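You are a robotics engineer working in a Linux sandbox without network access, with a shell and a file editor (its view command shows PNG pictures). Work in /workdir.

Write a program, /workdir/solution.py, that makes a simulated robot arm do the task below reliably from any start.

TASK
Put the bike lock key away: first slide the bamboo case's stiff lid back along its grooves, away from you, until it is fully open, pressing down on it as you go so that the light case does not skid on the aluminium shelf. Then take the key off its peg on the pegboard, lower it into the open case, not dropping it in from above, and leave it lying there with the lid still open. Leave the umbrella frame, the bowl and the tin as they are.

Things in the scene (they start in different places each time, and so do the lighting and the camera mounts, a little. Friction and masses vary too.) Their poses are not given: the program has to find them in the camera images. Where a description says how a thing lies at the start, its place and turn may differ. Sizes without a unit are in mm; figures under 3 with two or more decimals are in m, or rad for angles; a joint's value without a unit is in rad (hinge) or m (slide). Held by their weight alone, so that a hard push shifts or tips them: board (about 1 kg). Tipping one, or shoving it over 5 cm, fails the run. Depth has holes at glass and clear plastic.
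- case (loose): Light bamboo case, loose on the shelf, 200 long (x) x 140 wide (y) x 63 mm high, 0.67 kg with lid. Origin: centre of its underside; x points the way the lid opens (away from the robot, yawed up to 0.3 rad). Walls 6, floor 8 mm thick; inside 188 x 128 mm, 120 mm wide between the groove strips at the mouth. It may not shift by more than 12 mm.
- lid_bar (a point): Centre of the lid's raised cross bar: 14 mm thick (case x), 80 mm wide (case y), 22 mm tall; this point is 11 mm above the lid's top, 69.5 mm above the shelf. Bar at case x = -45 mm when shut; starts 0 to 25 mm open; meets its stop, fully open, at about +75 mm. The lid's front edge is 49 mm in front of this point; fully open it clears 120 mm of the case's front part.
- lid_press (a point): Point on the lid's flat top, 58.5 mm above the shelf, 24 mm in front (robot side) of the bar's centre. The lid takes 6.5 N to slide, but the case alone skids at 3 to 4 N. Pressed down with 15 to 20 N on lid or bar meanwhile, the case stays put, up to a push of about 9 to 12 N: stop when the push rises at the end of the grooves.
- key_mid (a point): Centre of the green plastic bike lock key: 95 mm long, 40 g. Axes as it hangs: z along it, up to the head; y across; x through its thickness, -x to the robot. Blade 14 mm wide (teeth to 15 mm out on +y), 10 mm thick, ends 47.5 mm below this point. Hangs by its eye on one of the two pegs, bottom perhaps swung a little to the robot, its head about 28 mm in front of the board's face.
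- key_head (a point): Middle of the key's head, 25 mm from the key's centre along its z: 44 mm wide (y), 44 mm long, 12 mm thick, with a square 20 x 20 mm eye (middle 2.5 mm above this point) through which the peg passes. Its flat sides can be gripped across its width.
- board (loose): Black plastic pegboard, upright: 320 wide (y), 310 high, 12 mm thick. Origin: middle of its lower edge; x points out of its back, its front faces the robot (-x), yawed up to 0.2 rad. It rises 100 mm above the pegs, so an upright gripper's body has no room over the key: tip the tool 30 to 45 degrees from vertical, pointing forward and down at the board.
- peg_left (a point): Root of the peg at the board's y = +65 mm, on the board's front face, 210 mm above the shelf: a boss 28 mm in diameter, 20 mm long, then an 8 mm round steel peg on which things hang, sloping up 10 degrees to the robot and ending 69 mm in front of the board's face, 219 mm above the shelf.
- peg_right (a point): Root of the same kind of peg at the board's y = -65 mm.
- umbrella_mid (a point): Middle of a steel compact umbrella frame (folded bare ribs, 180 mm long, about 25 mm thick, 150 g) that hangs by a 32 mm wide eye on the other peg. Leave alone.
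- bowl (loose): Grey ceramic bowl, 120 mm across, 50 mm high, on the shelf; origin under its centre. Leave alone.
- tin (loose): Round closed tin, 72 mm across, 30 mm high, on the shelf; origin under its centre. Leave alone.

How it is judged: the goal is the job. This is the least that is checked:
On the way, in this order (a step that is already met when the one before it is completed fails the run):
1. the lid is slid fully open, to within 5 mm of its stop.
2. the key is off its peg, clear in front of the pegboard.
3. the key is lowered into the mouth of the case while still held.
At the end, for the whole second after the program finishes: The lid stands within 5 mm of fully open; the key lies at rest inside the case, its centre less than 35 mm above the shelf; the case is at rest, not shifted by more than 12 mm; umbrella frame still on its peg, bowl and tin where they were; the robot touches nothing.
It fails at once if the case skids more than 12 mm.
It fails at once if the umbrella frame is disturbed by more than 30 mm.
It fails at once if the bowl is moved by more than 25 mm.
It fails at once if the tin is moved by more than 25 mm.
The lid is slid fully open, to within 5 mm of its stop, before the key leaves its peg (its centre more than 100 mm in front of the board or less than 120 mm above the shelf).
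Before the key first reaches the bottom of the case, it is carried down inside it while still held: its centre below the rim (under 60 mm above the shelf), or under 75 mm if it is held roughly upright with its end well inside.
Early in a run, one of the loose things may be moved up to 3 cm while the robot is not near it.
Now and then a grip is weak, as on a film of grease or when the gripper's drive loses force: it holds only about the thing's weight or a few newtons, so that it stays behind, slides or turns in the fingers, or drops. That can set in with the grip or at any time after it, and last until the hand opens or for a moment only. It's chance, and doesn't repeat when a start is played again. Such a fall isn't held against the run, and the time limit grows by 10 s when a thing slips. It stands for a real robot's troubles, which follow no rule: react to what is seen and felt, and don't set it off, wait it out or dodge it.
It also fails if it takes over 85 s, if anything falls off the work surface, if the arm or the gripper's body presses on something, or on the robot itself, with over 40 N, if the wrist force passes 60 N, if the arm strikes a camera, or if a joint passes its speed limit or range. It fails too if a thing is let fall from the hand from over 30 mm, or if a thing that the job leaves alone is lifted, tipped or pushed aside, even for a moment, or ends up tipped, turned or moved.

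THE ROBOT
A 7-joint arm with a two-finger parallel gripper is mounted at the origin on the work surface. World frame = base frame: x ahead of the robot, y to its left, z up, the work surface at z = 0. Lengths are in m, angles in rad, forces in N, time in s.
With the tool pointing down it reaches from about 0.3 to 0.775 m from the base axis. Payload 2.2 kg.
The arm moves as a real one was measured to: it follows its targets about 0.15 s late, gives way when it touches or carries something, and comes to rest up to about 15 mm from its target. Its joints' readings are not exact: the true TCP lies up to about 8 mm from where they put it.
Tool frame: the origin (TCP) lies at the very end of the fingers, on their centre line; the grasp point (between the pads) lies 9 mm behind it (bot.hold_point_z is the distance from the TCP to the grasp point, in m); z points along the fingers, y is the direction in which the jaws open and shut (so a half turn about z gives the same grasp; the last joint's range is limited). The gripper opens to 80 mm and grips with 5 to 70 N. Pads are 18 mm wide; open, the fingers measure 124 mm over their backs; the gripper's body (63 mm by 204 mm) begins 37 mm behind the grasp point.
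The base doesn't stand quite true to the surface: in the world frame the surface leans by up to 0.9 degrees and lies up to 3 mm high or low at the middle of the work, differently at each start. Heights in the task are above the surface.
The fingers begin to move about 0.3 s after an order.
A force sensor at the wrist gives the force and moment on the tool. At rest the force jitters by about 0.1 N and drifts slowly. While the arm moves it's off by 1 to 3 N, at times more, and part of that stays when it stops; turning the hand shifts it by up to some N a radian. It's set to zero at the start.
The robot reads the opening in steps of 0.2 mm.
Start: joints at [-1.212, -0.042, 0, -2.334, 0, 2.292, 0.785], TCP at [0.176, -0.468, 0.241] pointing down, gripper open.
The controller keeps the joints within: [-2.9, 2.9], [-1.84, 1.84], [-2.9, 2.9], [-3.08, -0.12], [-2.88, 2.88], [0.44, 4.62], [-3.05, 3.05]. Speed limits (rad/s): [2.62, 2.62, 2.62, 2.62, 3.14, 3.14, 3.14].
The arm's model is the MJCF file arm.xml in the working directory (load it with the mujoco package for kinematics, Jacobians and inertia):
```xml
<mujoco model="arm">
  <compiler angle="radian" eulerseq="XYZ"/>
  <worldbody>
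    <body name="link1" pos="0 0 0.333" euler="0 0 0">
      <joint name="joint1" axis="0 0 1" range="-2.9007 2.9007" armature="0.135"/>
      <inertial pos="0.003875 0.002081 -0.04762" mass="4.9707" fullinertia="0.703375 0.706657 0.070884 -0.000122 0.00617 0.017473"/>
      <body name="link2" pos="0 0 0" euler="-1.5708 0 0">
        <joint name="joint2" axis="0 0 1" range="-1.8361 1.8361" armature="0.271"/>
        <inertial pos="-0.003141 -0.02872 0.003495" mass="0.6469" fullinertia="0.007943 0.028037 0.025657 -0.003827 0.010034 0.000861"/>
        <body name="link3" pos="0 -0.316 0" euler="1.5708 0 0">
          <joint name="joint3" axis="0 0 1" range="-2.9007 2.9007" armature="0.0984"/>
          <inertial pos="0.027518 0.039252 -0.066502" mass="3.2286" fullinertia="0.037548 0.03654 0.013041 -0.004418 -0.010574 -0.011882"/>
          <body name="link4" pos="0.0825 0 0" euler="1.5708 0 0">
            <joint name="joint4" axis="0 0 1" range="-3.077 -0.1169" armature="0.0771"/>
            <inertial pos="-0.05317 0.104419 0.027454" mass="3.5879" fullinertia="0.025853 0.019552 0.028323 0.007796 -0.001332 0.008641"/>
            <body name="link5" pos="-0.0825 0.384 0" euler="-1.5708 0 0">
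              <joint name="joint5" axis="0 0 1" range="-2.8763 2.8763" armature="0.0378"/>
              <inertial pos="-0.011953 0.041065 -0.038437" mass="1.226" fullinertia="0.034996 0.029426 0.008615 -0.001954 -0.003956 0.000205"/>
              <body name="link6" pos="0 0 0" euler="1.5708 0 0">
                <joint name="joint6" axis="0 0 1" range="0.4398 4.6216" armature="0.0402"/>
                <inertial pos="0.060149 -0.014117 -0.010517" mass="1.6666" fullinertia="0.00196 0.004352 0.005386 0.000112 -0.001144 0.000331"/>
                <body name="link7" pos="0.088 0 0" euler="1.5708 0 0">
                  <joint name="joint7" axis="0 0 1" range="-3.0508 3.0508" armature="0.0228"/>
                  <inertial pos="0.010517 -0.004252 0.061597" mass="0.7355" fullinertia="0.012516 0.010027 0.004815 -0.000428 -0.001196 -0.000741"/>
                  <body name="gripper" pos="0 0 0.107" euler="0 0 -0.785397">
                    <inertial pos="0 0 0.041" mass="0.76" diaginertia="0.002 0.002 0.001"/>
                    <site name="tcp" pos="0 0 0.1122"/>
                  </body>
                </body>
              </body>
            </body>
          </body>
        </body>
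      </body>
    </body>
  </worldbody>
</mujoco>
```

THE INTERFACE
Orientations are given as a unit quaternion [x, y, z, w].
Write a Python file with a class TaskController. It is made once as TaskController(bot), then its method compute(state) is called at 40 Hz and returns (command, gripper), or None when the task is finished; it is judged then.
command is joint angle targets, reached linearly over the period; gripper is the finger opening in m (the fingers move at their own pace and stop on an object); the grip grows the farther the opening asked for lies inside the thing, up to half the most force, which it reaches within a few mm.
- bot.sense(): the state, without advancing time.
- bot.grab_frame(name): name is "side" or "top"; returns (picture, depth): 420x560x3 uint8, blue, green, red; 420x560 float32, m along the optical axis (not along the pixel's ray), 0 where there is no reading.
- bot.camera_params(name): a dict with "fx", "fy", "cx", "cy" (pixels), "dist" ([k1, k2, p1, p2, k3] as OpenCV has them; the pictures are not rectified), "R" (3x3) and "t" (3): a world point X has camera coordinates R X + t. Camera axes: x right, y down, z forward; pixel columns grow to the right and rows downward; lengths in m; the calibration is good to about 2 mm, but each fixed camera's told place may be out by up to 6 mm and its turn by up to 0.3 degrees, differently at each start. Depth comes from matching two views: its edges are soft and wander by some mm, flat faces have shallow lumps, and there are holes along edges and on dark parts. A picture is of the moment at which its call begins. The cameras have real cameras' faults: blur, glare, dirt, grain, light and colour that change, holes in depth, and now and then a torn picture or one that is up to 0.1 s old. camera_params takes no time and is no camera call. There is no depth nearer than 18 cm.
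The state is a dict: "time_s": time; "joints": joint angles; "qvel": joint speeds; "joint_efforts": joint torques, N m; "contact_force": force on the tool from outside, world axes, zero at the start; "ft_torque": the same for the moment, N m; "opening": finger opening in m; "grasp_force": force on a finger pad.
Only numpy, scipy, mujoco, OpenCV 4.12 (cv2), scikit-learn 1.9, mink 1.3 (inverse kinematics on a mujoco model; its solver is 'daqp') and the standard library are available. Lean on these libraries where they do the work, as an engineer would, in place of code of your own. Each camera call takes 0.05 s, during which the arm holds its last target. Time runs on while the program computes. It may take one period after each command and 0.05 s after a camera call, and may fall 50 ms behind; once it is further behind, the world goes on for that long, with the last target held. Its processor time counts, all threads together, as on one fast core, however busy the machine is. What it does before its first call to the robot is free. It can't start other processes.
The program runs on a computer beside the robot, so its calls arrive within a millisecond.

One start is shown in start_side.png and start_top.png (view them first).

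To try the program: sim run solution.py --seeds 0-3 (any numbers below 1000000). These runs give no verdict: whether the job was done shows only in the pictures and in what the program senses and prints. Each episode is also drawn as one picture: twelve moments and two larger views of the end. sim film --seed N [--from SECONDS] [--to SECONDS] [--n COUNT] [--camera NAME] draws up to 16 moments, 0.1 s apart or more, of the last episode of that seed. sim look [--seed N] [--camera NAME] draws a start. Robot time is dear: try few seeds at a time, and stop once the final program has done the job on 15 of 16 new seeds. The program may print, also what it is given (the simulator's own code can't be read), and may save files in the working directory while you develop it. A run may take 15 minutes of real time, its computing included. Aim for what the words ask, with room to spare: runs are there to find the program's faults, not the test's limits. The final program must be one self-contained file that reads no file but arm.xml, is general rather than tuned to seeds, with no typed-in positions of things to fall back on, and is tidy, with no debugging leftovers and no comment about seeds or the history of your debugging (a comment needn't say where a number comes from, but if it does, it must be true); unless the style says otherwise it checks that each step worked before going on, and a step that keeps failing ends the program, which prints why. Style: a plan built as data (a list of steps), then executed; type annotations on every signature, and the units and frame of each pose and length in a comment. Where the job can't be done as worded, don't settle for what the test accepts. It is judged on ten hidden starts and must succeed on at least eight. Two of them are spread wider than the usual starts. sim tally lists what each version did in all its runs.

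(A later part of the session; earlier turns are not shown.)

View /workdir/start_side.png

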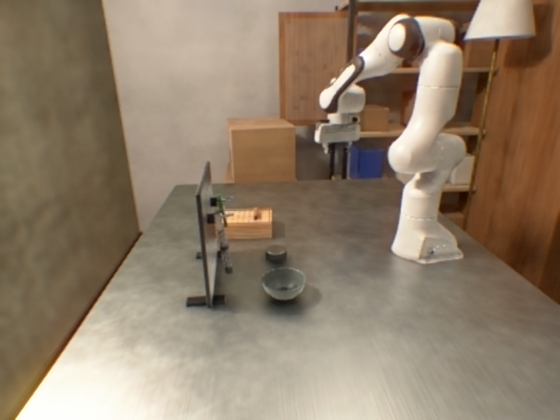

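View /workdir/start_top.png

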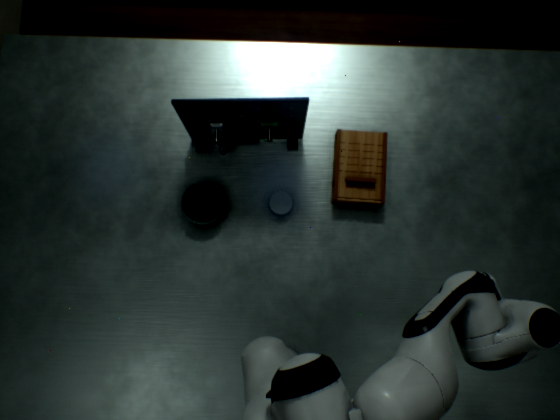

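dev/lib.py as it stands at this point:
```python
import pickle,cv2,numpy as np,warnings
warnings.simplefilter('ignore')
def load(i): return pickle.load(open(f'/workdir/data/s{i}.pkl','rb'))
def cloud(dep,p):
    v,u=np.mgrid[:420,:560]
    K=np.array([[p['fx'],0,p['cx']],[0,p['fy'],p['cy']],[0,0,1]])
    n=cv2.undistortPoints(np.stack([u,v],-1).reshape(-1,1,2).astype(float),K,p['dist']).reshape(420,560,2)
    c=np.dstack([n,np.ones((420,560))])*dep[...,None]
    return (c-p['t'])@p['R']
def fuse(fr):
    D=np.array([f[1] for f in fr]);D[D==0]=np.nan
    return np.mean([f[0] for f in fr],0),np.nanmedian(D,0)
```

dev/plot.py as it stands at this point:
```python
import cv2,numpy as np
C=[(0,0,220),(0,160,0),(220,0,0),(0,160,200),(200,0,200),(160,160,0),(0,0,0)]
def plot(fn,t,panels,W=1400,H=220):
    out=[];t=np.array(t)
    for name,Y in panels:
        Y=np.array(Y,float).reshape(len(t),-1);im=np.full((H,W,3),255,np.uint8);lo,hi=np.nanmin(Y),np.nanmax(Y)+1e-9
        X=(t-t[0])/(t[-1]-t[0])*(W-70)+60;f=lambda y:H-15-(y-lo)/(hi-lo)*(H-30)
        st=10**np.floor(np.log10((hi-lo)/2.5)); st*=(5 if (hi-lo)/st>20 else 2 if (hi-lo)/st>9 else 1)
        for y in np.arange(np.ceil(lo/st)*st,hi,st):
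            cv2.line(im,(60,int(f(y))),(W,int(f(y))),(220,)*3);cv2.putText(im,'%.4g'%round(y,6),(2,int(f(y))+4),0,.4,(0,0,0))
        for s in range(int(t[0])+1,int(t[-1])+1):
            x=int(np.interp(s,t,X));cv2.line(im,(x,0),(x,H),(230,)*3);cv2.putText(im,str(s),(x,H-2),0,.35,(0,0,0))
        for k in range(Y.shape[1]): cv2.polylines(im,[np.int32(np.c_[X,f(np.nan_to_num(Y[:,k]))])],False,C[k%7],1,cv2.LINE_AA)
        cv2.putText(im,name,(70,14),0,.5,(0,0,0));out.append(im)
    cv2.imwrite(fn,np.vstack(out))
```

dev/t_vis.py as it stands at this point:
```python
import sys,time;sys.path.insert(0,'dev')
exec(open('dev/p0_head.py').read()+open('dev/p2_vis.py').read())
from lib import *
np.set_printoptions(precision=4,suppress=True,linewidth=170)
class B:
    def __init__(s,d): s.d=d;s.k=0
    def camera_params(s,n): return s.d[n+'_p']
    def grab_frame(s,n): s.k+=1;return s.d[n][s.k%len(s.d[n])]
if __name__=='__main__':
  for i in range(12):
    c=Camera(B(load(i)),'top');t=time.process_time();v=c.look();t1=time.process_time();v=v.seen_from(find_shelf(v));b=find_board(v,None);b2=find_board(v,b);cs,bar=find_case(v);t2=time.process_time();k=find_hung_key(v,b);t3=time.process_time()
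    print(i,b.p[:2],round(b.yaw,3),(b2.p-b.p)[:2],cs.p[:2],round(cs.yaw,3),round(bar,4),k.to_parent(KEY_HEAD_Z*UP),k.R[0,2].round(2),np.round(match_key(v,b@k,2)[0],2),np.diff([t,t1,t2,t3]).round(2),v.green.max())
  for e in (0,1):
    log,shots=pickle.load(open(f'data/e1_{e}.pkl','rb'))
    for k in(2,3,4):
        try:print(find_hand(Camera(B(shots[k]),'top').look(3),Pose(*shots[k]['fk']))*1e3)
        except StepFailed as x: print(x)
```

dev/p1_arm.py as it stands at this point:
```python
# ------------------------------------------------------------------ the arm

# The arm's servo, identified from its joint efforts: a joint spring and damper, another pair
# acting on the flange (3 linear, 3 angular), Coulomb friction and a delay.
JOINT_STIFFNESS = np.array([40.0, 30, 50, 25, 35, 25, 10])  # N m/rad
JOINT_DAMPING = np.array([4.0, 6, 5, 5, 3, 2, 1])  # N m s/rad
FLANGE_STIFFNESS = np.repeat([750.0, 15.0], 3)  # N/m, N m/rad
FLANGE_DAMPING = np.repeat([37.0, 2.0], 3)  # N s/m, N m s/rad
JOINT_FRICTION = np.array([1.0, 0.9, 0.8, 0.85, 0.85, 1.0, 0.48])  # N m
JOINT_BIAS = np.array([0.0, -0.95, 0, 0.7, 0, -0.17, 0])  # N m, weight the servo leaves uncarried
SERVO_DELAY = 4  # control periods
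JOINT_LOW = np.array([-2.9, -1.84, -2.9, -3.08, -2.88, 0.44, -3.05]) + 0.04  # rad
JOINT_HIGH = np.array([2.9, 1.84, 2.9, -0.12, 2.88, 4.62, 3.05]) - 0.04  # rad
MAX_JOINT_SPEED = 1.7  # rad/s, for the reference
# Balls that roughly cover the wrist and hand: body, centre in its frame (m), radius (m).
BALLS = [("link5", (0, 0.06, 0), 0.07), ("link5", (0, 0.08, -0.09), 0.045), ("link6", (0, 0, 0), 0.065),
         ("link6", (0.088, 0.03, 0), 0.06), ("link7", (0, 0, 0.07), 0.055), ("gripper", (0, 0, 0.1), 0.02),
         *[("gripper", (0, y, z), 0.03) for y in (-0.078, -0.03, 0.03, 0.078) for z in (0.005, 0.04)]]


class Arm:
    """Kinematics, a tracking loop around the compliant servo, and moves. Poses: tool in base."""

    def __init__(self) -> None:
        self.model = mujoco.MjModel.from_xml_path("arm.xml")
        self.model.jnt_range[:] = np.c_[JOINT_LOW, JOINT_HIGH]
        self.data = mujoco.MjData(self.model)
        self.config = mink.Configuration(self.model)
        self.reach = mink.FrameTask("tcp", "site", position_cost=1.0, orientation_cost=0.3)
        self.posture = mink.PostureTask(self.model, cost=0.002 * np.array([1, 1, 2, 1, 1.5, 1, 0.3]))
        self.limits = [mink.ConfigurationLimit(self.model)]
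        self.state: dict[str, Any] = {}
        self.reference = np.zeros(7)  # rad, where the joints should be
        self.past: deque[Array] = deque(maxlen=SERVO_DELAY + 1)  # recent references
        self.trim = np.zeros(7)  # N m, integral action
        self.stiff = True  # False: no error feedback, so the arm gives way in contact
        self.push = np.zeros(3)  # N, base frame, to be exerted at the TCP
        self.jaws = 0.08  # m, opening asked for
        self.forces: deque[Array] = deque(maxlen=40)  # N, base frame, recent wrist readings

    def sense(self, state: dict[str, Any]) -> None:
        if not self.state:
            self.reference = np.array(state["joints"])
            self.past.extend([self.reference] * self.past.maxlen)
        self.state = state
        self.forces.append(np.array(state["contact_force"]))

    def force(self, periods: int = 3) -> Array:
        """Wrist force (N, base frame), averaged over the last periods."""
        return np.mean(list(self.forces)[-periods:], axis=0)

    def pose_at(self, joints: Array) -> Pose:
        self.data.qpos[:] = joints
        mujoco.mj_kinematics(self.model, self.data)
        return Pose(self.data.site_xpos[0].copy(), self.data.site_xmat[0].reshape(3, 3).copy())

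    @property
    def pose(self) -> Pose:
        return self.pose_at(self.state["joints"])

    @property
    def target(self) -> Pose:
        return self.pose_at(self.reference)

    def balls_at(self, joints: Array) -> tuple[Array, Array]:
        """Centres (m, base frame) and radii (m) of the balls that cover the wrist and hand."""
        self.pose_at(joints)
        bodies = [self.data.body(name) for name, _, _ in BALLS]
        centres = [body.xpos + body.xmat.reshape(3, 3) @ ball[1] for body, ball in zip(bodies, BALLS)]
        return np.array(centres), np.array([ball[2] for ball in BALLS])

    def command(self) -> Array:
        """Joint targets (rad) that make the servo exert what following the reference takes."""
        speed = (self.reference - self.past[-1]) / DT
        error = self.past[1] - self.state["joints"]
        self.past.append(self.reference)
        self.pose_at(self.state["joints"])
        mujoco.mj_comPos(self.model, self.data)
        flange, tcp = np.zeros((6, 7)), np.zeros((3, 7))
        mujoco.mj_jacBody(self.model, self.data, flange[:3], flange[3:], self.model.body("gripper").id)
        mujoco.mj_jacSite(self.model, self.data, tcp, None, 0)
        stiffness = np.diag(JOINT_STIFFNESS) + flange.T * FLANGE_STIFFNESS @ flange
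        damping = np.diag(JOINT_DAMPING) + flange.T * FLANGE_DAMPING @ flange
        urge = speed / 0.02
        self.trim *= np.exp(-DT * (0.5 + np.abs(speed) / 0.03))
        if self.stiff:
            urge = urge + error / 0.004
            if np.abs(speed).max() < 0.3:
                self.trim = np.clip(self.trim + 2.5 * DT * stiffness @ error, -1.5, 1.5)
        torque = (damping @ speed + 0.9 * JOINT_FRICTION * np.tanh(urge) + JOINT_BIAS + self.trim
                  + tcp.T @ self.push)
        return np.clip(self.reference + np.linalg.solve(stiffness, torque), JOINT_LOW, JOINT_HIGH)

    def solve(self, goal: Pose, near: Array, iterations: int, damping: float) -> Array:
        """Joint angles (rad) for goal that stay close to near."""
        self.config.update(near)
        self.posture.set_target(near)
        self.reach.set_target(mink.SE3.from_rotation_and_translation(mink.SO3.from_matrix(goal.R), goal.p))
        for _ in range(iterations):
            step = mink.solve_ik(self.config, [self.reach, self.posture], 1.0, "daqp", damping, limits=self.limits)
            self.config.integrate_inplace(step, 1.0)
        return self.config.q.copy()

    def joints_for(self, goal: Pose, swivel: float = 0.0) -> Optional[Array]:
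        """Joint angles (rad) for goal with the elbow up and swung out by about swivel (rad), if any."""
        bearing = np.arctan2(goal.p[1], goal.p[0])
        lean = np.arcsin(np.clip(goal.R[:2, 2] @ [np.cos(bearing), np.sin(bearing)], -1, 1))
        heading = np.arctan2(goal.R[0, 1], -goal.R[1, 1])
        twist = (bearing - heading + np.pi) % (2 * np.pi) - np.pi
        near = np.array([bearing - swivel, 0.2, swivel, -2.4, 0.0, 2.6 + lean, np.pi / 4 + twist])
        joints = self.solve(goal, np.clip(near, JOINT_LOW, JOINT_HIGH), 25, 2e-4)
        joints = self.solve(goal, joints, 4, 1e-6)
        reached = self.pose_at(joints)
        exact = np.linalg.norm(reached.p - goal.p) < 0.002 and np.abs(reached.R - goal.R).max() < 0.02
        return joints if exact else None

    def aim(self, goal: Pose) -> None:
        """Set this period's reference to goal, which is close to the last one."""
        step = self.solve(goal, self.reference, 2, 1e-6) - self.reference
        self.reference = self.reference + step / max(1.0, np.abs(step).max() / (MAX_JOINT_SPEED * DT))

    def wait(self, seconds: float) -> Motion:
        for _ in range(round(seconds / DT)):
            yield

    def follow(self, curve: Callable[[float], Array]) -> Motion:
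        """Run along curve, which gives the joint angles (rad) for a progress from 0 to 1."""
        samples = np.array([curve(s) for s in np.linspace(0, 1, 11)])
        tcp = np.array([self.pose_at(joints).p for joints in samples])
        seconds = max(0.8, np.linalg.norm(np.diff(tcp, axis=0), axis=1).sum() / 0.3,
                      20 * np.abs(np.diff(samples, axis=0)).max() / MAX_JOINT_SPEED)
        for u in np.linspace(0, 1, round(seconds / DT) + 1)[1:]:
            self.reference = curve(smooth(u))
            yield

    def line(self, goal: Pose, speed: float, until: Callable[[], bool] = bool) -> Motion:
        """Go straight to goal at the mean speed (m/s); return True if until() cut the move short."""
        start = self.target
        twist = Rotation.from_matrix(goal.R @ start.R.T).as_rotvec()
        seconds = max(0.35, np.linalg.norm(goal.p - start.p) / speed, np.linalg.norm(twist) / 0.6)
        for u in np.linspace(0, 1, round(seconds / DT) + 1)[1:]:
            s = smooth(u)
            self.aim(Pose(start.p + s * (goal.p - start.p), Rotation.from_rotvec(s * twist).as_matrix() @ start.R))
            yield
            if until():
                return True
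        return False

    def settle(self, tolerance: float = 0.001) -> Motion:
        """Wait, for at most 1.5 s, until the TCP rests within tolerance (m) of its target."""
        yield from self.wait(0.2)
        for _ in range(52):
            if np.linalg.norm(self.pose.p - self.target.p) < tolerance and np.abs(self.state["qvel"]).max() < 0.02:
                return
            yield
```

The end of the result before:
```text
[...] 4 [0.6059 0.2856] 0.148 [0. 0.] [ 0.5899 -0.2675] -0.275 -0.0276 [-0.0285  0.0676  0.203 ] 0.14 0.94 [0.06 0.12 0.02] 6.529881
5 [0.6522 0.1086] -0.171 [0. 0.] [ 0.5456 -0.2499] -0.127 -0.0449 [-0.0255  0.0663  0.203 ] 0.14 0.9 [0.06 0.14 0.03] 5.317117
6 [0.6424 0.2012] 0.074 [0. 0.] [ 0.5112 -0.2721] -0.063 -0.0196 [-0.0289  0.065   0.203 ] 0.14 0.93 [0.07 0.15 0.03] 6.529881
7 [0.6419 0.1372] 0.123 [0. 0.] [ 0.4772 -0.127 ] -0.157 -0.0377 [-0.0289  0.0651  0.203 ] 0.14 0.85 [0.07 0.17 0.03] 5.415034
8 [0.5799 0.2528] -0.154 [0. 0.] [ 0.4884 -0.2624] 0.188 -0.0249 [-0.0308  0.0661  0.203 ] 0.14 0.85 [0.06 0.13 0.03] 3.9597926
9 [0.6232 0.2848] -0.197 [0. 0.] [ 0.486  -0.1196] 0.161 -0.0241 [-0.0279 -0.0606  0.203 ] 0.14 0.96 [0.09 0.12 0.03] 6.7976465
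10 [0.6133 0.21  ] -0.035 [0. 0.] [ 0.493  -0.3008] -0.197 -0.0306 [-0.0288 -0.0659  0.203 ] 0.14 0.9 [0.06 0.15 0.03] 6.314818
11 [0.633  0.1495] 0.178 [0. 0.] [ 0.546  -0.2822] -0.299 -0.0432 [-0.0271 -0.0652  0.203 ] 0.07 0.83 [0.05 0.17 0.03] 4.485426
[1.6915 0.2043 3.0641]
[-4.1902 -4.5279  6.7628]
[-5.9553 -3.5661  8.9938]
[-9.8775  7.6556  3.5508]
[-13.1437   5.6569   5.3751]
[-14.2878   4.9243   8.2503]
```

```bash
cd /workdir; cat > dev/p3_task.py <<'E'
# ------------------------------------------------------------------ the job

TIME_LIMIT = 85.0  # s
SHOW_TILT = 0.9  # rad, turns the hand's flat side up to the top camera
PRESS_FORCE = 19.5  # N, down on the lid
LID_FORCE = 6.5  # N, slides the lid
PRESS_GAP = 0.026  # m, from the bar's centre back to the fingertips
KEY_TILT = 0.6  # rad, of the tool at the pegboard
KEY_GRIP_Z = 0.035  # m, key frame; high on the head, so that the peg's end clears the palm
PEG_SLACK = 0.005  # m, the lift that centres the peg in the key's eye
LOWEST_TCP = RIM_Z + 0.006 + PALM_Z  # m, case frame; the palm is then just above the rim


@dataclass(frozen=True)
class Step:
    """One entry of the plan. The action checks its own effect and raises StepFailed."""
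    name: str
    action: Callable[[], Motion]
    retry_from: str  # the step to go back to after a failure
    attempts: int = 3


class TaskController:
    def __init__(self, bot: Any) -> None:
        self.arm = Arm()
        self.top, self.side = Camera(bot, "top"), Camera(bot, "side")
        self.shelf = upright(0, 0, 0)  # shelf frame in base, as the top camera tells it
        self.errors: dict[str, tuple[Array, Array]] = {}  # per site: place, seen minus true (m, base)
        self.board: Optional[Pose] = None  # shelf frame
        self.case = upright(0, 0, 0)  # shelf frame
        self.bar = BAR_SHUT_X  # m, case x of the lid's bar
        self.lid_height: Optional[float] = None  # m, base z at which the fingertips felt the lid
        self.key = upright(0, 0, 0)  # shelf frame, where it was last seen at rest
        self.key_place = "peg"  # "peg", "shelf" or "case"
        self.view: Optional[View] = None  # shelf frame, the last look from the top
        self.grip_width = KEY_WIDTH  # m, the opening on the held key
        self.tip = np.zeros(3)  # m, tool frame, end of the held key's blade
        self.slips = 0
        self.plan = [
            Step("survey", self.survey, retry_from="survey"),
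            Step("find the lid", self.inspect_case, retry_from="survey"),
            Step("slide the lid", self.slide_lid, retry_from="find the lid"),
            Step("check the lid", self.check_lid, retry_from="slide the lid"),
            Step("find the key", self.find_key, retry_from="find the key"),
            Step("take the key", self.take_key, retry_from="find the key", attempts=4),
            Step("carry the key", self.carry_key, retry_from="find the key"),
            Step("lay the key down", self.lay_key, retry_from="find the key"),
            Step("check the result", self.check_result, retry_from="find the key", attempts=2),
        ]
        self.run = self.execute()

    def compute(self, state: dict[str, Any]) -> Optional[tuple[Array, float]]:
        self.arm.sense(state)
        try:
            next(self.run)
        except StopIteration:
            return None
        return self.arm.command(), self.arm.jaws

    def execute(self) -> Motion:
        """Run the plan; after a failure go back as the step says, until its attempts are used up."""
        names = [step.name for step in self.plan]
        failures = dict.fromkeys(names, 0)
        index = 0
        while index < len(self.plan):
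            step = self.plan[index]
            try:
                yield from step.action()
                index += 1
            except StepFailed as failure:
                failures[step.name] += 1
                print(f"{self.arm.state['time_s']:.1f} s: '{step.name}' failed: {failure}")
                if failures[step.name] >= step.attempts:
                    print(f"Giving up: '{step.name}' failed {step.attempts} times.")
                    return
                index = names.index(step.retry_from)
        print(f"{self.arm.state['time_s']:.1f} s: done, the key lies in the open case.")

    # -------------------------------------------------------------- frames and paths

    def in_base(self, pose: Pose) -> Pose:
        """A shelf-frame pose in the base frame, corrected by the hand sightings near it."""
        told = self.shelf @ pose
        if not self.errors:
            return told
        places, errors = zip(*self.errors.values())
        weights = 1 / (np.linalg.norm(np.array(places)[:, :2] - told.p[:2], axis=1) + 0.02) ** 3
        return told.shifted(-np.average(errors, axis=0, weights=weights))

    @property
    def case_in_base(self) -> Pose:
        """The case frame in the base frame, at the height found by touch once there is one."""
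        case = self.in_base(self.case)
        if self.lid_height is None:
            return case
        return case.shifted((self.lid_height - case.to_parent(LID_Z * UP)[2]) * UP)

    def clearance(self, joints: Array, lowest: float = 0.085) -> float:
        """Least gap (m) from the wrist and hand to the board, its pegs, the arm's column and the height lowest (m)."""
        centres, radii = self.arm.balls_at(joints)
        local = self.in_base(self.board).to_local(centres)
        gaps = [box_distance(local, (0, -0.16, 0), (0.012, 0.16, 0.31)),
                box_distance(local, (-0.075, -0.09, 0), (0, 0.09, 0.23)),
                np.hypot(centres[:, 0], centres[:, 1]) - 0.11, centres[:, 2] - lowest + 0.03]
        return float(np.min(np.array(gaps) - radii))

    def posture_for(self, goals: list[Pose], lowest: float = 0.085) -> Array:
        """Joint angles (rad) for the first of the goals (base frame) with room to spare, or else the roomiest."""
        best, room = None, 0.003
        for goal, swivel in itertools.product(goals, (0.0, -0.5, 0.5)):
            joints = self.arm.joints_for(goal, swivel)
            if joints is not None and (gap := self.clearance(joints, lowest)) > room:
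                best, room = joints, gap
                if room > 0.02:
                    break
        if best is None:
            raise StepFailed(f"no clear posture near {goals[0].p.round(3)}")
        return best

    def entry_for(self, outer: Pose, inner: Pose) -> Array:
        """Joint angles (rad) at outer from which the straight way to inner (base frame) turns the joints least."""
        options = []
        for swivel in (0.0, -0.4, 0.4, -0.8, 0.8):
            start = self.arm.joints_for(inner, swivel)
            if start is None:
                continue
            joints = start
            for share in (0.25, 0.5, 0.75, 1.0):
                joints = self.arm.solve(inner.shifted(share * (outer.p - inner.p)), joints, 3, 1e-6)
            if np.linalg.norm(self.arm.pose_at(joints).p - outer.p) < 0.002:
                options.append((np.linalg.norm(joints - start) + 0.2 * abs(swivel), joints))
        if not options:
            raise StepFailed(f"the arm cannot reach {inner.p.round(3)}")
        return min(options, key=lambda option: option[0])[1]

    def travel(self, end: Array) -> Motion:
        """Go to the joint angles end (rad), bowing the path up and towards the base if it needs room."""
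        start = self.arm.reference
        middle = (start + end) / 2
        halfway = self.arm.pose_at(middle)
        inward = -halfway.p * (1, 1, 0) / np.hypot(*halfway.p[:2])
        needed = min(0.03, self.clearance(start) - 0.002, self.clearance(end) - 0.002)
        for back, rise in ((0, 0), (0, 0.04), (0.04, 0.02), (0.08, 0.04), (0.12, 0.08), (0.16, 0.14), (0.1, 0.25)):
            bow = self.arm.solve(halfway.shifted(back * inward + rise * UP), middle, 5, 1e-3) - middle

            def curve(s: float, bow: Array = bow) -> Array:
                return start + s * (end - start) + 4 * s * (1 - s) * bow

            if all(self.clearance(curve(s)) > needed for s in np.linspace(0.05, 0.95, 16)):
                yield from self.arm.follow(curve)
                return
        raise StepFailed("no clear path")

    def feel(self, direction: Array, distance: float, speed: float, force: float) -> Motion:
        """Creep up to distance (m) along direction (base frame) at speed (m/s); return True if force (N) stops it."""
        arm = self.arm
        start, rest = arm.target, arm.force(8)
        for gone in np.arange(0, distance, speed * DT) + speed * DT:
            arm.aim(start.shifted(min(gone, distance) * direction))
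            yield
            if (rest - arm.force(2)) @ direction > force:
                arm.reference = np.array(arm.state["joints"])
                arm.past.extend([arm.reference] * arm.past.maxlen)
                return True
        return False

    def look(self, site: Optional[str] = None) -> View:
        """A view from the top in the shelf frame; with a site's name, also note how far off the hand is seen."""
        view = self.top.look()
        if site:
            tool = self.arm.pose
            self.errors[site] = tool.p, find_hand(view, tool)
        self.view = view.seen_from(self.shelf)
        return self.view

    # -------------------------------------------------------------- the lid

    def survey(self) -> Motion:
        """Find the shelf, the board and the case from afar."""
        yield
        view = self.top.look(3)
        self.shelf = find_shelf(view)
        view = view.seen_from(self.shelf)
        self.board = find_board(view, self.board)
        self.case, self.bar = find_case(view)

    def inspect_case(self) -> Motion:
        """Hold the hand beside the case, away from the board, and measure both in one view."""
        side = np.sign(self.case.p[1] - self.board.p[1])
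        tcp = self.case.p + (-0.08, 0.13 * side, 0.15)
        bearing = np.arctan2(tcp[1], tcp[0])
        poses = [self.in_base(tool_pose(tcp, bearing - side * angle, SHOW_TILT)) for angle in (0.9, 1.3, 0.5)]
        yield from self.travel(self.posture_for(poses))
        yield from self.arm.settle(0.003)
        view = self.look("case")
        self.case, self.bar = find_case(view)
        self.board = find_board(view, self.board)

    def slide_lid(self) -> Motion:
        """Press the shut fingers on the lid just before its bar and push it to its stop."""
        arm, case = self.arm, self.case_in_base
        hover = case @ tool_pose((self.bar - PRESS_GAP, 0, LID_Z + 0.045))
        arm.jaws = 0.0
        yield from self.travel(self.posture_for([hover]))
        yield from arm.line(hover.shifted(-0.028 * UP), 0.05)
        yield from arm.settle()
        touched = yield from self.feel(-UP, 0.035, 0.02, 3.0)
        height = case.to_local(arm.pose.p)[2] - LID_Z
        on_lid = touched and abs(height) < 0.013
        if on_lid:
            self.lid_height = arm.pose.p[2]
            yield from self.push_lid(case.R[:, 0], BAR_OPEN_X - self.bar)
        yield from arm.line(arm.target.shifted(0.06 * UP - 0.004 * case.R[:, 0]), 0.08)
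        if not on_lid:
            raise StepFailed("the fingers did not land on the lid")

    def push_lid(self, ahead: Array, stroke: float) -> Motion:
        """Push along ahead (base frame) under a steady downward force until the stop, due after stroke (m)."""
        arm = self.arm
        start = arm.target
        rest = np.median(list(arm.forces)[-20:-6], axis=0)
        extra, gone, speed, sliding = 0.0, 0.0, 0.0, []
        arm.stiff = False
        for time in np.arange(0, 9, DT):
            press = PRESS_FORCE * min(1.0, time / 0.4)
            felt = arm.force(3) - rest
            if time > 0.55:
                extra = np.clip(extra + 2.0 * DT * (press - felt[2]), -8, 8)
            moved = (arm.pose.p - start.p) @ ahead
            if time > 0.8:
                speed = min(speed + 0.1 * DT, float(np.interp(stroke - gone, (0.012, 0.03), (0.012, 0.045))))
                gone += speed * DT
            arm.push = -(press + extra) * UP + ahead * LID_FORCE * min(1.0, gone / 0.005)
            goal = start.p + gone * ahead
            arm.aim(Pose(np.append(goal[:2], 0.8 * arm.target.p[2] + 0.2 * arm.pose.p[2]), start.R))
            yield
            resistance = -felt @ ahead
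            if moved > 0.01 and stroke - moved > 0.008:
                sliding.append(resistance)
            usual = np.median(sliding[-30:]) if len(sliding) > 8 else LID_FORCE + 0.5
            if (stroke - moved < 0.012 and resistance > usual + 2.2) or resistance > 13 or moved > stroke + 0.008:
                break
        arm.reference = np.array(arm.state["joints"])
        arm.past.extend([arm.reference] * arm.past.maxlen)
        pressing = arm.push * UP
        for share in np.clip(np.linspace(1.5, 0, 16), 0, 1):
            arm.push = share * pressing
            yield
        arm.stiff = True

    def check_lid(self) -> Motion:
        yield from self.inspect_case()
        if self.bar < BAR_OPEN_X - 0.004:
            raise StepFailed(f"the lid is {1000 * (BAR_OPEN_X - self.bar):.0f} mm short of its stop")

    # -------------------------------------------------------------- the key

    def find_key(self) -> Motion:
        """Find the key on its peg or, if it has slipped from the hand, wherever it lies."""
        self.arm.jaws = 0.07
        if self.key_place == "peg":
            y = np.clip(self.board.to_local(self.key.p)[1], -PEG_Y, PEG_Y) if "board" in self.errors else 0.0
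            poses = [self.in_base(self.board @ tool_pose((-0.14, y, z), yaw, SHOW_TILT))
                     for z in (0.25, 0.32) for yaw in (0.0, -0.5, 0.5, -1.0)]
            yield from self.travel(self.posture_for(poses))
            yield from self.arm.settle(0.003)
            view = self.look("board")
            self.board = find_board(view, self.board)
            hung = find_hung_key(view, self.board)
            if hung is not None:
                self.key = self.board @ hung
                return
        yield from self.inspect_case()
        self.locate_loose_key()

    def locate_loose_key(self) -> None:
        """Set the key's pose and place from the last view."""
        hung = find_hung_key(self.view, self.board)
        if hung is not None:
            self.key, self.key_place = self.board @ hung, "peg"
            return
        key = find_lying_key(self.view, inside(self.view.points, (0.2, -0.6, -0.01), (0.85, 0.6, 0.1)))
        if key is None:
            raise StepFailed("the key is not in view")
        in_case = inside(self.case.to_local(key.p), (-0.1, -0.07, -1), (0.1, 0.07, 0.04))
        self.key, self.key_place = key, "case" if in_case else "shelf"

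    @property
    def holding(self) -> bool:
        return abs(self.arm.state["opening"] - self.grip_width) < 0.006 and self.arm.state["grasp_force"] > 0.3

    def close_on_key(self, narrowest: float, widest: float) -> Motion:
        """Shut the jaws; return whether they stopped firmly at an opening in this range (m)."""
        arm = self.arm
        arm.jaws = max(0.0, narrowest - 0.012)
        yield from arm.wait(0.5)
        openings: deque[float] = deque(maxlen=6)
        for _ in range(60):
            openings.append(arm.state["opening"])
            if len(openings) == 6 and np.ptp(openings) < 0.0003:
                break
            yield
        self.grip_width = arm.state["opening"]
        self.tip = arm.pose.to_local(self.in_base(self.key).to_parent(-KEY_HALF * UP))
        return narrowest < self.grip_width < widest and arm.state["grasp_force"] > 10

    def take_key(self) -> Motion:
        if self.key_place == "peg":
            yield from self.unhook_key()
        elif self.key_place == "shelf":
            yield from self.pick_up_key()

    def unhook_key(self) -> Motion:
        """Grip the head across its width, centre the peg in the eye and draw the key off along the peg."""
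        arm, board = self.arm, self.in_base(self.board)
        point = self.board.to_local(self.key.to_parent((-0.001, 0, KEY_GRIP_Z)))
        grasp = board @ tool_pose(point, 0.0, KEY_TILT) @ Pose(-GRASP_Z * UP, np.eye(3))
        out = board.R @ PEG_OUT
        outer = grasp.shifted(0.075 * out + 0.025 * UP)
        yield from self.travel(self.entry_for(outer, grasp))
        rest = arm.force(8)
        blocked = yield from arm.line(grasp, 0.055, until=lambda: np.linalg.norm(arm.force(4) - rest) > 5)
        if not blocked:
            yield from arm.settle()
            gripped = yield from self.close_on_key(KEY_WIDTH - 0.004, KEY_WIDTH + 0.004)
            if gripped:
                lifted = grasp.shifted(PEG_SLACK * UP)
                yield from arm.line(lifted, 0.01)
                off = lifted.shifted((point[0] - PEG_END_X + 0.022) * out)
                yield from arm.line(off, 0.035, until=lambda: not self.holding)
                if self.holding:
                    yield from arm.line(off.shifted(-0.04 * board.R[:, 0]), 0.07)
                if self.holding:
                    self.key_place = "shelf"
                    return
        arm.jaws = 0.07
        yield from arm.wait(0.7)
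        yield from arm.line(outer, 0.06)
        raise StepFailed("something is in the way" if blocked else "the key is not in the hand")

    def pick_up_key(self) -> Motion:
        raise StepFailed("todo")
        yield

    def require_key(self) -> None:
        if not self.holding:
            raise StepFailed("the key slipped from the hand")

    def above_case(self, height: float) -> Pose:
        """The tool (base frame), at a height (m) over the shelf, such that the key will lie in the middle of the mouth."""
        length = np.linalg.norm(self.tip - GRASP_Z * UP)
        way = 1.0 if self.tip[0] > 0.015 else -1.0
        tip_x = np.mean(MOUTH_X) + way * (KEY_HALF - 0.001 if length > 0.06 else length)
        return self.case_in_base @ tool_pose((tip_x - self.tip[0], 0, height))

    def carry_key(self) -> Motion:
        """Bring the key over the case and see how it sits in the hand."""
        if self.key_place == "case":
            return
        yield from self.travel(self.posture_for([self.above_case(0.165)]))
        yield from self.arm.settle(0.002)
        self.require_key()
        seen = find_held_tip(self.side.look(3).seen_from(self.arm.pose))
        print("tip", self.tip, seen)

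    def lay_key(self) -> Motion:
        """Set the blade's end on the case's floor, swing the head down about it, and let go."""
        if self.key_place == "case":
            return
        arm, case = self.arm, self.case_in_base
        contact = max(FLOOR_Z + 0.004 + self.tip[2], LOWEST_TCP)
        yield from arm.line(self.above_case(contact + 0.018), 0.07)
        yield from arm.settle()
        self.require_key()
        touched = yield from self.feel(-UP, contact + 0.018 - LOWEST_TCP, 0.018, 1.8)
        tcp = case.to_local(arm.target.p)
        print("touch", touched, tcp, contact)
        if touched:
            length = np.linalg.norm(self.tip - GRASP_Z * UP)
            way = 1.0 if self.tip[0] > 0.015 else -1.0
            heights = np.linspace(tcp[2], LOWEST_TCP, max(2, round((tcp[2] - LOWEST_TCP) / (0.025 * DT))))
            spans = np.sqrt(np.maximum(length ** 2 - (heights - GRASP_Z - FLOOR_Z - 0.004) ** 2, 0))
            rest = arm.force(8)
            for height, span in zip(heights, spans):
                arm.aim(case @ tool_pose((tcp[0] - way * (span - spans[0]), 0, height)))
                yield
                if arm.force()[2] - rest[2] > 15:
                    break
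        yield from arm.wait(0.2)
        arm.jaws = self.grip_width + 0.012
        yield from arm.wait(0.9)
        yield from arm.line(arm.target.shifted(0.095 * UP), 0.08)

    def check_result(self) -> Motion:
        yield from self.inspect_case()
        self.locate_loose_key()
        if self.key_place != "case":
            raise StepFailed("the key is not in the case")
E
cat > dev/dbg_tail.py <<'E'


import pickle as _p, os as _os, time as _t
np.set_printoptions(precision=4,suppress=True,linewidth=170)
_Base=TaskController
class _Bot:
    def __init__(s,b,o): s.b=b;s.o=o
    def camera_params(s,n): return s.b.camera_params(n)
    def grab_frame(s,n):
        f=s.b.grab_frame(n);t=s.o.arm.state['time_s']
        d=s.o.shots.setdefault((t,n),{'st':s.o.arm.state,n:[],n+'_p':s.b.camera_params(n),'fk':(s.o.arm.pose.p,s.o.arm.pose.R),'step':s.o.cur});d[n].append(f);return f
class TaskController(_Base):
    def __init__(s,bot):
        s.shots={};s.log=[];s.cur='';s.rawbot=bot;super().__init__(_Bot(bot,s));s.fn='/workdir/data/run_%d.pkl'%(_t.time_ns()%10**13);s.ev={}
        def wrap(st):
            def f():
                s.cur=st.name;s.ev[st.name]=s.arm.state['time_s']
                yield from st.action()
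                m=''
                if st.name in('survey','find the lid','check the lid','check the result'): m=f"case {s.case.p[:2]} {s.case.yaw:.3f} bar {s.bar:.4f} board {s.board.p[:2]} {s.board.yaw:.2f} err {s.errors.get('case',(0,np.zeros(3)))[1]*1e3}"
                if st.name=='slide the lid': m=f"lid felt-seen {1e3*(s.case_in_base.p[2]-s.in_base(s.case).p[2]):.1f}"
                if st.name=='find the key': m=f"{s.key_place} head {s.board.to_local(s.key.to_parent(KEY_HEAD_Z*UP))} board {s.board.p[:2]} err {s.errors['board'][1]*1e3}"
                if st.name=='take the key': m=f"grip {s.grip_width:.4f} {s.arm.state['grasp_force']:.1f}"
                if st.name=='check the result': m+=f" key {s.case.to_local(s.key.p)}"
                print(f"{s.arm.state['time_s']:.1f} {st.name}: {m}")
            return Step(st.name,f,st.retry_from,st.attempts)
        s.plan=[wrap(x) for x in s.plan]
    def compute(s,st):
        try: r=super().compute(st)
        except Exception:
            import traceback;print(traceback.format_exc());r=None
        if r is not None:
            s.log.append((st,r[0],r[1],s.arm.pose.p,s.arm.pose_at(s.arm.past[0]).p,s.cur))
            r=_inject(s,st,r)
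        if r is None or 83<st['time_s']<83.03:
            _p.dump((s.log,s.shots,dict(case=(s.case_in_base.p,s.case_in_base.R),board=(s.in_base(s.board).p,s.in_base(s.board).R))),open(s.fn,'wb'));print(s.fn)
        return r
def _inject(s,st,r): return r
E
cat > dev/go.sh <<'E'
#!/bin/bash
# usage: go.sh seeds [extra.py]
cd /workdir; cat dev/p0_head.py dev/p1_arm.py dev/p2_vis.py dev/p3_task.py > solution.py
cat solution.py dev/dbg_tail.py $2 > dev/dbg.py
sim run dev/dbg.py --seeds $1 > dev/last.log
python - <<'P'
import re,os
for blk in re.split(r'(?m)^(?=seed \d+: )',open('dev/last.log').read()):
    m=re.match(r'seed (\d+)',blk);f=re.search(r'/workdir/data/run_\d+.pkl',blk)
    if m and f: os.rename(f[0],'data/r%s.pkl'%m[1])
P
grep -v data/run_ dev/last.log
E
chmod +x dev/go.sh
cat > dev/pl.py <<'E'
import sys;sys.path.insert(0,'dev')
from lib import *;from plot import plot
log,shots,fr=pickle.load(open(f'data/r{sys.argv[1]}.pkl','rb'))
steps=sys.argv[2].split(',');L=[l for l in log if any(l[5].startswith(s) for s in steps)]
p,R=fr['board' if 'take' in steps[0] else 'case'];t=[l[0]['time_s'] for l in L];F=np.array([l[0]['contact_force'] for l in L])@R;P=(np.array([l[3] for l in L])-p)@R*1e3
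plot('dev/a.png',t,[('F',F-F[0]),('Fxy',(F-F[0])[:,:2]),('pos',np.clip(P,-150,250)),('err',np.clip(np.array([l[3]-l[4] for l in L])@R*1e3,-8,8)),('open,grasp',[(l[0]['opening']*1e3,l[0]['grasp_force']) for l in L])],H=250)
E
dev/go.sh 1
```

```text
seed 1: ran (7.99 s, 0.42 s of it while the program computed)
  peaks (forces smoothed over 0.04 s; joint_speed as a share of its limit): {'wrist_N': 0.3, 'joint_speed': 0.51}
  printed:
    0.0 survey: case [ 0.4647 -0.2526] 0.245 bar -0.0377 board [0.5474 0.1874] 0.02 err [0. 0. 0.]
    3.3 s: 'find the lid' failed: the hand does not look as it should
    3.6 survey: case [ 0.4645 -0.2517] 0.256 bar -0.0379 board [0.5473 0.1881] 0.02 err [0. 0. 0.]
    4.9 s: 'find the lid' failed: the hand does not look as it should
    5.1 survey: case [ 0.4643 -0.2525] 0.254 bar -0.0374 board [0.5471 0.1875] 0.02 err [0. 0. 0.]
    6.4 s: 'find the lid' failed: the hand does not look as it should
    Giving up: 'find the lid' failed 3 times.
seed 1 drawn, picture: /workdir/pics/film_17_1.png
1 run
```

```bash
cd /workdir; cat > dev/hand.py <<'E'
import sys;sys.path.insert(0,'dev')
from t_vis import *
rows=[]
for sd in sys.argv[2:]:
  log,shots,fr=pickle.load(open(f'data/r{sd}.pkl','rb'));row=[]
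  for (t,n),d in [kv for kv in shots.items() if kv[0][1]=='top' and kv[1]['step'] in sys.argv[1].split(',')][:2]:
    v=Camera(B(d),'top').look();tool=Pose(*d['fk'])
    try: off=find_hand(v,tool)
    except StepFailed as e: off=np.zeros(3);print(e)
    tool=tool.shifted(off);print(sd,t,off*1e3,d['st']['joints'].round(2),'view dir',tool.to_local(v.camera.p))
    im=np.uint8((np.mean([f[0] for f in d['top']],0)/255)**.7*255);x=tool.to_local(v.points)[...,0]
    c=cv2.applyColorMap(np.uint8(np.clip(np.nan_to_num((x-.0175)/.04+.5),0,1)*255),cv2.COLORMAP_TURBO)
    u,w=v.pixels(tool.to_parent([0,0,-.05]))[0].astype(int);o=d['st']['opening']/2
    for a in(im,c):
        a=cv2.resize(a,None,fx=4,fy=4,interpolation=cv2.INTER_CUBIC)
        for X in [[[.0175,y,z] for y,z in((-.102,-.046),(.098,-.046),(.098,-.1),(-.102,-.1))]]+[[[xx,s*o,z] for xx,z in((-.009,0),(.009,0),(.009,-.018),(-.009,-.018))] for s in(1,-1)]:
            cv2.polylines(a,[np.int32(v.pixels(tool.to_parent(X))*4+2)],True,(255,0,255),1)
        row.append(cv2.copyMakeBorder(a,200,400,220,400,0)[w*4:w*4+360,u*4:u*4+440])
  rows.append(np.hstack((row+row)[:4]))
cv2.imwrite('dev/a.png',np.vstack(rows))
E
python dev/hand.py "find the lid" 1
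```

View /workdir/dev/a.png

```text
the hand does not look as it should
1 3.275 [0. 0. 0.] [-0.98  0.22  0.04 -2.36  1.55  2.4  -1.6 ] view dir [ 0.9561 -0.4238 -0.9409]
the hand does not look as it should
1 4.8583 [0. 0. 0.] [-0.98  0.22  0.05 -2.37  1.55  2.41 -1.6 ] view dir [ 0.9546 -0.4245 -0.9428]
```

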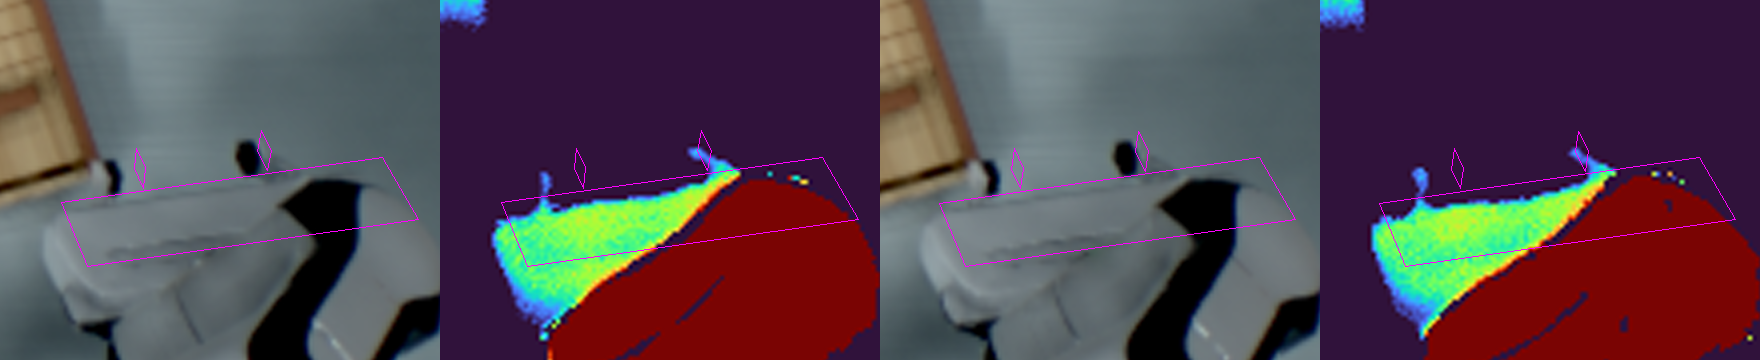

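```bash
cd /workdir; python - <<'E'
s=open('dev/p3_task.py').read()
s=s.replace('''    def posture_for(self, goals: list[Pose], lowest: float = 0.085) -> Array:''','''    def hand_in_sight(self, joints: Array) -> bool:
        """Whether the wrist leaves the top camera a free view of both ends of the hand."""
        centres, radii = (part[:WRIST_BALLS] for part in self.arm.balls_at(joints))
        ends = self.arm.pose_at(joints).to_parent([(HAND_FACE_X, y, -0.085) for y in (-0.11, 0.11)])
        sights = self.top.pose.p - ends
        misses = np.cross(centres[:, None] - ends, sights / np.linalg.norm(sights, axis=1, keepdims=True))
        return bool(np.all(np.linalg.norm(misses, axis=2) > radii[:, None] + 0.012))

    def posture_for(self, goals: list[Pose], lowest: float = 0.085, show: bool = False) -> Array:''')
s=s.replace('''            if joints is not None and (gap := self.clearance(joints, lowest)) > room:
''','''            if joints is None or (show and not self.hand_in_sight(joints)):
                continue
            if (gap := self.clearance(joints, lowest)) > room:
''')
s=s.replace("self.posture_for(poses)","self.posture_for(poses, show=True)").replace("SHOW_TILT = 0.9","SHOW_TILT = 1.05")
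open('dev/p3_task.py','w').write(s)
s=open('dev/p1_arm.py').read()
s=s.replace("for z in (0.005, 0.04)]]\n","for z in (0.005, 0.04)]]\nWRIST_BALLS = 4  # the first so many lie behind the flange\n")
open('dev/p1_arm.py','w').write(s)
E
cat > dev/t_pose.py <<'E'
import sys;sys.path.insert(0,'dev')
exec(''.join(open('dev/'+f).read() for f in('p0_head.py','p1_arm.py','p2_vis.py','p3_task.py')))
from t_vis import B,load,pickle
c=TaskController(B(load(1)));c.board=upright(.6,.2,0)
log,shots,fr=pickle.load(open(f'data/r1.pkl','rb'));d=list(shots.values())[1]
v=Camera(B(d),'top').look();im=cv2.resize(np.uint8((d['top'][0][0]/255)**.6*255),None,fx=2,fy=2)
for p,r in zip(*c.arm.balls_at(d['st']['joints'])): cv2.circle(im,tuple(np.int32(v.pixels(p)[0]*2)),int(2*530*r/v.camera.to_local(p)[2]),(255,0,255))
cv2.imwrite('dev/a.png',im)
for x,y in((.4,-.1),(.4,-.33),(.48,-.22),(.6,-.1),(.62,-.35)):
    tcp=np.array([x-.08,y-.13,.15]);b=np.arctan2(tcp[1],tcp[0]);print('case',x,y)
    for ang in(0,.3,.6,.9,1.3):
        o=[]
        for sw in(0,-.5,.5):
            q=c.arm.joints_for(tool_pose(tcp,b+ang,1.05),sw);o.append('   none   ' if q is None else '%d %3d %4.1f'%(c.hand_in_sight(q),c.clearance(q)*1e3,q[4]))
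        print('  ',ang,' | '.join(o))
for x,y,w in((.47,.1,0),(.5,.28,.1),(.55,.12,-.1),(.6,.2,.2),(.66,.3,-.2)):
    c.board=upright(x,y,w);print('board',x,y,w)
    for ang in(0,-.5,.5,-1,1):
        o=[]
        for z in(.25,.33):
          for sw in(0,-.5,.5):
            q=c.arm.joints_for(c.board@tool_pose((-.14,0,z),ang,1.05),sw);o.append('   none   ' if q is None else '%d %3d %4.1f'%(c.hand_in_sight(q),c.clearance(q)*1e3,q[4]))
        print('  %4.1f'%ang,' | '.join(o))
E
python dev/t_pose.py
```

View /workdir/dev/a.png

```text
case 0.4 -0.1
   0 1 -14 -0.0 | 1 -21 -0.0 | 1 -11  0.0
   0.3 1 -25 -0.5 | 1 -26 -0.6 | 1 -22 -0.5
   0.6 1  -5 -1.1 |    none    | 1  12 -2.2
   0.9 1  81  1.8 | 1  79  0.8 | 1  70  0.6
   1.3 1  81  0.6 | 1  81  0.5 | 1  81  1.1
case 0.4 -0.33
   0 1  57 -0.0 | 1  46 -0.1 | 1  65  0.1
   0.3 1  59 -0.5 | 1  49 -0.6 | 1  66 -0.4
   0.6 1  41 -2.2 | 1  41 -2.2 | 1  42 -2.1
   0.9 0  81  1.4 | 1  81  2.0 | 1  81  1.9
   1.3 1  81  0.6 | 1  81  0.1 | 1  81  0.6
case 0.48 -0.22
   0 1  57 -0.0 | 1  46 -0.1 | 1  65  0.1
   0.3 1  61 -0.5 | 1  51 -0.6 | 1  66 -0.4
   0.6 1  41 -2.3 |    none    | 1  69 -0.9
   0.9 0  81  1.7 | 0  81  1.7 | 0  81  1.5
   1.3 1  81  0.6 | 1  81  0.3 | 1  81  0.7
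case 0.6 -0.1
   0 1  57 -0.0 | 1  46 -0.1 | 1  65  0.1
   0.3 1  59 -0.5 | 1  49 -0.6 | 1  66 -0.4
   0.6 1  46 -1.1 | 1  63 -1.0 | 1  71 -0.8
   0.9 0  81  1.6 | 1  81  2.1 | 1  81  0.9
   1.3 1  81  0.9 | 1  81  0.2 | 1  81  0.6
case 0.62 -0.35
   0 1  57  0.0 | 1  43 -0.2 | 1  69  0.2
   0.3 1  51 -0.6 | 1  42 -0.7 | 1  66 -0.4
   0.6 1  42 -1.5 | 1  42 -1.4 | 1  77 -0.7
   0.9 1  81  0.8 | 0  81  1.6 |    none   
   1.3 1  81  0.7 |    none    | 1  81  0.5
board 0.47 0.1 0
   0.0    none    |    none    |    none    | 1 -18  1.3 | 1 -18  1.3 | 1 -17  1.3
  -0.5    none    |    none    | 1  58  1.7 | 1  33  1.1 | 1  33  1.1 | 1  33  1.1
   0.5    none    |    none    |    none    |    none    |    none    |    none   
  -1.0 1  35  0.2 | 1  35  0.0 | 1  35  0.3 | 1  14 -1.0 | 1  11 -1.0 | 1  29 -0.8
   1.0 1   0 -1.4 | 1  -6 -1.6 | 1  -1 -1.4 | 1  58 -2.2 | 1  11 -1.8 | 1  52 -2.1
board 0.5 0.28 0.1
   0.0 1  59  1.2 | 1  59  1.2 | 1  59  1.2 | 1 110  1.4 | 1 110  1.8 | 1 110  1.5
  -0.5 1  58 -0.1 | 1  58 -0.3 | 1  58 -0.0 | 1 109  0.2 | 1 109  0.3 | 1  47 -1.2
   0.5 1  39  0.1 | 1  39  0.1 | 1  39  0.1 | 1  40  0.1 | 1  49  0.5 | 1  21 -0.3
  -1.0 1  35 -0.7 | 1  35 -0.7 | 1  35 -0.7 | 1  91 -0.3 | 1  91 -0.3 | 1  91 -0.3
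   1.0 1  35 -1.0 | 1  35 -1.0 | 1  34 -1.0 | 1  41 -1.4 | 1  37 -1.4 | 1   3 -1.0
board 0.55 0.12 -0.1
   0.0 1  59  1.0 | 1  59  1.0 | 1  59  1.0 | 1  79  1.3 | 1  79  1.3 | 1  79  1.3
  -0.5 1  58 -0.2 | 1  58 -0.4 | 1  58 -0.0 | 1  96  0.3 | 1  92  0.1 | 1  12 -1.2
   0.5    none    |    none    | 1  11 -0.4 | 1  -9 -0.5 | 1  31  0.5 | 1 -12 -0.8
  -1.0 1  35 -0.4 | 1  35 -0.4 | 1  35 -0.2 | 1  91 -0.1 | 1  91 -0.2 | 1  91 -0.9
   1.0 1  35 -1.1 | 1  35 -1.3 | 1  35 -1.1 | 1  66 -1.8 | 1  52 -1.5 | 1  63 -1.8
board 0.6 0.2 0.2
   0.0 1  59  0.4 | 1  59  0.3 | 1  59  0.4 | 1 101  0.6 | 1 110  0.8 | 1  90  0.3
  -0.5 1  58  1.2 | 1  58  1.4 | 1  58  1.2 | 1 109  1.3 | 1 109  1.6 | 1 109  0.9
   0.5 1  58 -0.8 | 1  58 -0.8 | 1  58 -0.7 | 1  60 -1.1 | 1  56 -1.1 | 1  63 -1.1
  -1.0 1  35 -0.7 | 1  35 -0.7 | 1  35 -0.7 | 1  91 -0.2 | 1  91 -0.3 | 1  91 -1.2
   1.0 1  35  0.7 | 1  35 -0.3 | 0  35  1.8 | 1  91 -0.1 | 1  91 -0.1 | 1  91  0.3
board 0.66 0.3 -0.2
   0.0 1  59 -1.3 | 1  59  0.2 | 1  59  1.6 | 1 110 -1.7 | 1 110 -0.3 | 1 110 -1.7
  -0.5 1  58 -1.0 | 1  58 -0.6 | 1  58 -2.0 | 1 109 -1.7 | 1 109 -1.6 | 1 109 -1.7
   0.5 1  58  0.6 | 1  58  0.5 | 1  58  0.7 | 1 109  0.9 | 1 109  0.8 | 1 109  1.0
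  -1.0 1  35 -0.7 | 1  35 -0.5 |    none    | 1  91 -0.8 | 1  91 -0.6 |    none   
   1.0 1  35 -0.6 | 1  35 -0.7 | 1  35 -0.4 | 1  91 -0.9 | 1  91 -0.9 | 1  91 -0.8
```

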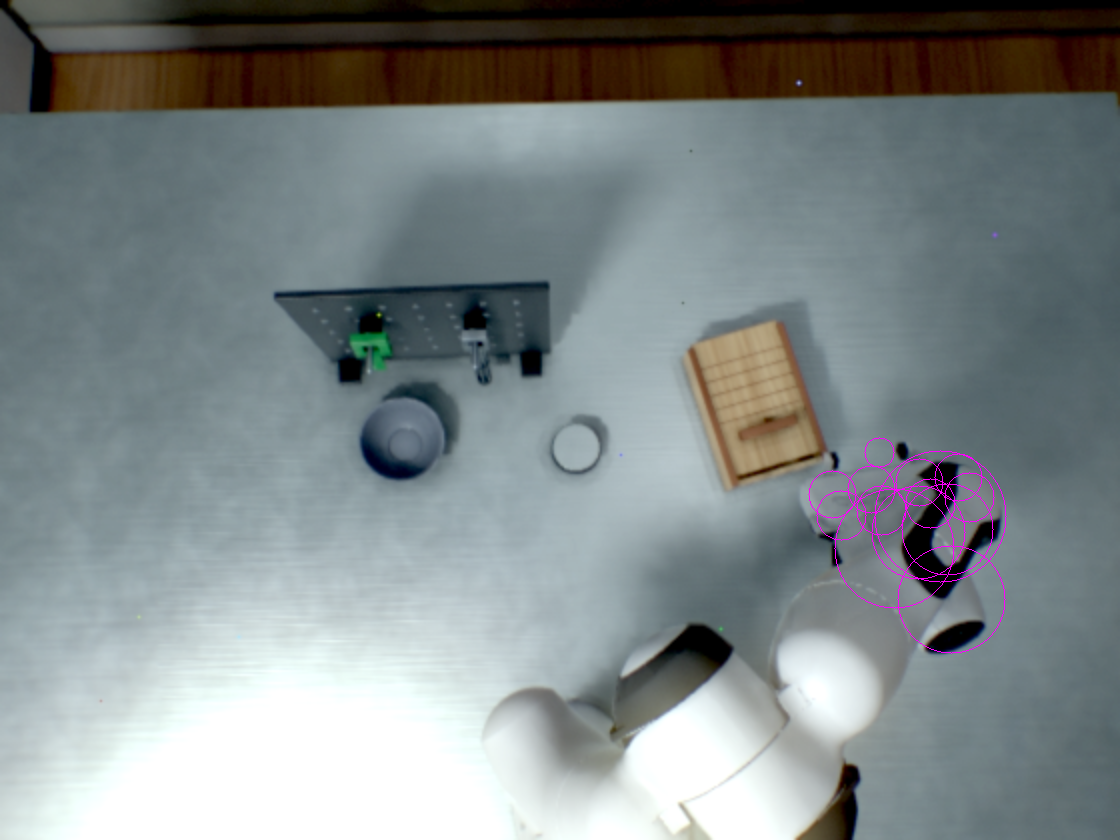

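```bash
cd /workdir; python - <<'E'
s=open('dev/p3_task.py').read()
a=s.index("        side = np.sign(self.case.p[1]");b=s.index('        view = self.look("case")')
s=s[:a]+'''        distance = np.hypot(*self.case.p[:2])
        bearing = (np.arctan2(self.case.p[1], self.case.p[0])
                   + np.sign(self.case.p[1] - self.board.p[1]) * np.arcsin(0.22 / distance))
        yield from self.show_hand([turn("z", bearing) @ (max(distance - 0.02, 0.5), 0, 0.16)])
'''+s[b:]
a=s.index("            y = np.clip(self.board.to_local");b=s.index('            view = self.look("board")')
s=s[:a]+'''            spots = [(-0.14, 0, 0.25), (-0.12, 0.1, 0.27), (-0.08, 0.1, 0.37), (-0.03, 0.1, 0.39)]
            yield from self.show_hand(list(self.board.to_parent(spots)))
'''+s[b:]
s=s.replace('''    def look(self, site''','''    def show_hand(self, spots: list[Array]) -> Motion:
        """Turn the hand's flat side up to the top camera, at the first workable spot (m, shelf frame)."""
        poses = [self.in_base(tool_pose(spot, np.arctan2(spot[1], spot[0]) + aside, SHOW_TILT))
                 for aside in (0.0, -0.4, 0.4) for spot in spots]
        yield from self.travel(self.posture_for(poses, show=True))
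        yield from self.arm.settle(0.003)

    def look(self, site''').replace("SHOW_TILT = 1.05","SHOW_TILT = 1.0")
open('dev/p3_task.py','w').write(s)
E
dev/go.sh 1
```

```text
seed 1: ran (41.65 s, 0.68 s of it while the program computed)
  peaks (forces smoothed over 0.04 s; joint_speed as a share of its limit): {'wrist_N': 22.25, 'joint_speed': 0.52}
  printed:
    0.0 survey: case [ 0.4647 -0.2526] 0.245 bar -0.0377 board [0.5474 0.1874] 0.02 err [0. 0. 0.]
    2.6 find the lid: case [ 0.4642 -0.2523] 0.256 bar -0.0374 board [0.5473 0.1861] 0.02 err [-9.8669 11.6379 -0.026 ]
    13.3 slide the lid: lid felt-seen 0.0
    15.4 check the lid: case [ 0.4639 -0.2535] 0.252 bar 0.0748 board [0.547  0.1882] 0.02 err [-11.2136  13.6998   2.3364]
    18.2 find the key: peg head [-0.028   0.0642  0.203 ] board [0.5471 0.1871] err [-8.5907  1.3979  5.9665]
    26.2 take the key: grip 0.0437 35.0
    tip [-0.055  -0.0001  0.0519] [-0.0544  0.      0.05  ]
    30.6 carry the key: 
    touch True [-0.0249  0.      0.0582] 0.0638567506502745
    37.8 lay the key down: 
    39.8 check the result: case [ 0.4645 -0.2532] 0.252 bar 0.0738 board [0.5473 0.1878] 0.02 err [-11.5189  12.6946   1.67  ] key [-0.0331  0.0024  0.0108]
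    39.8 s: done, the key lies in the open case.
seed 1 drawn, picture: /workdir/pics/film_18_1.png
1 run
```

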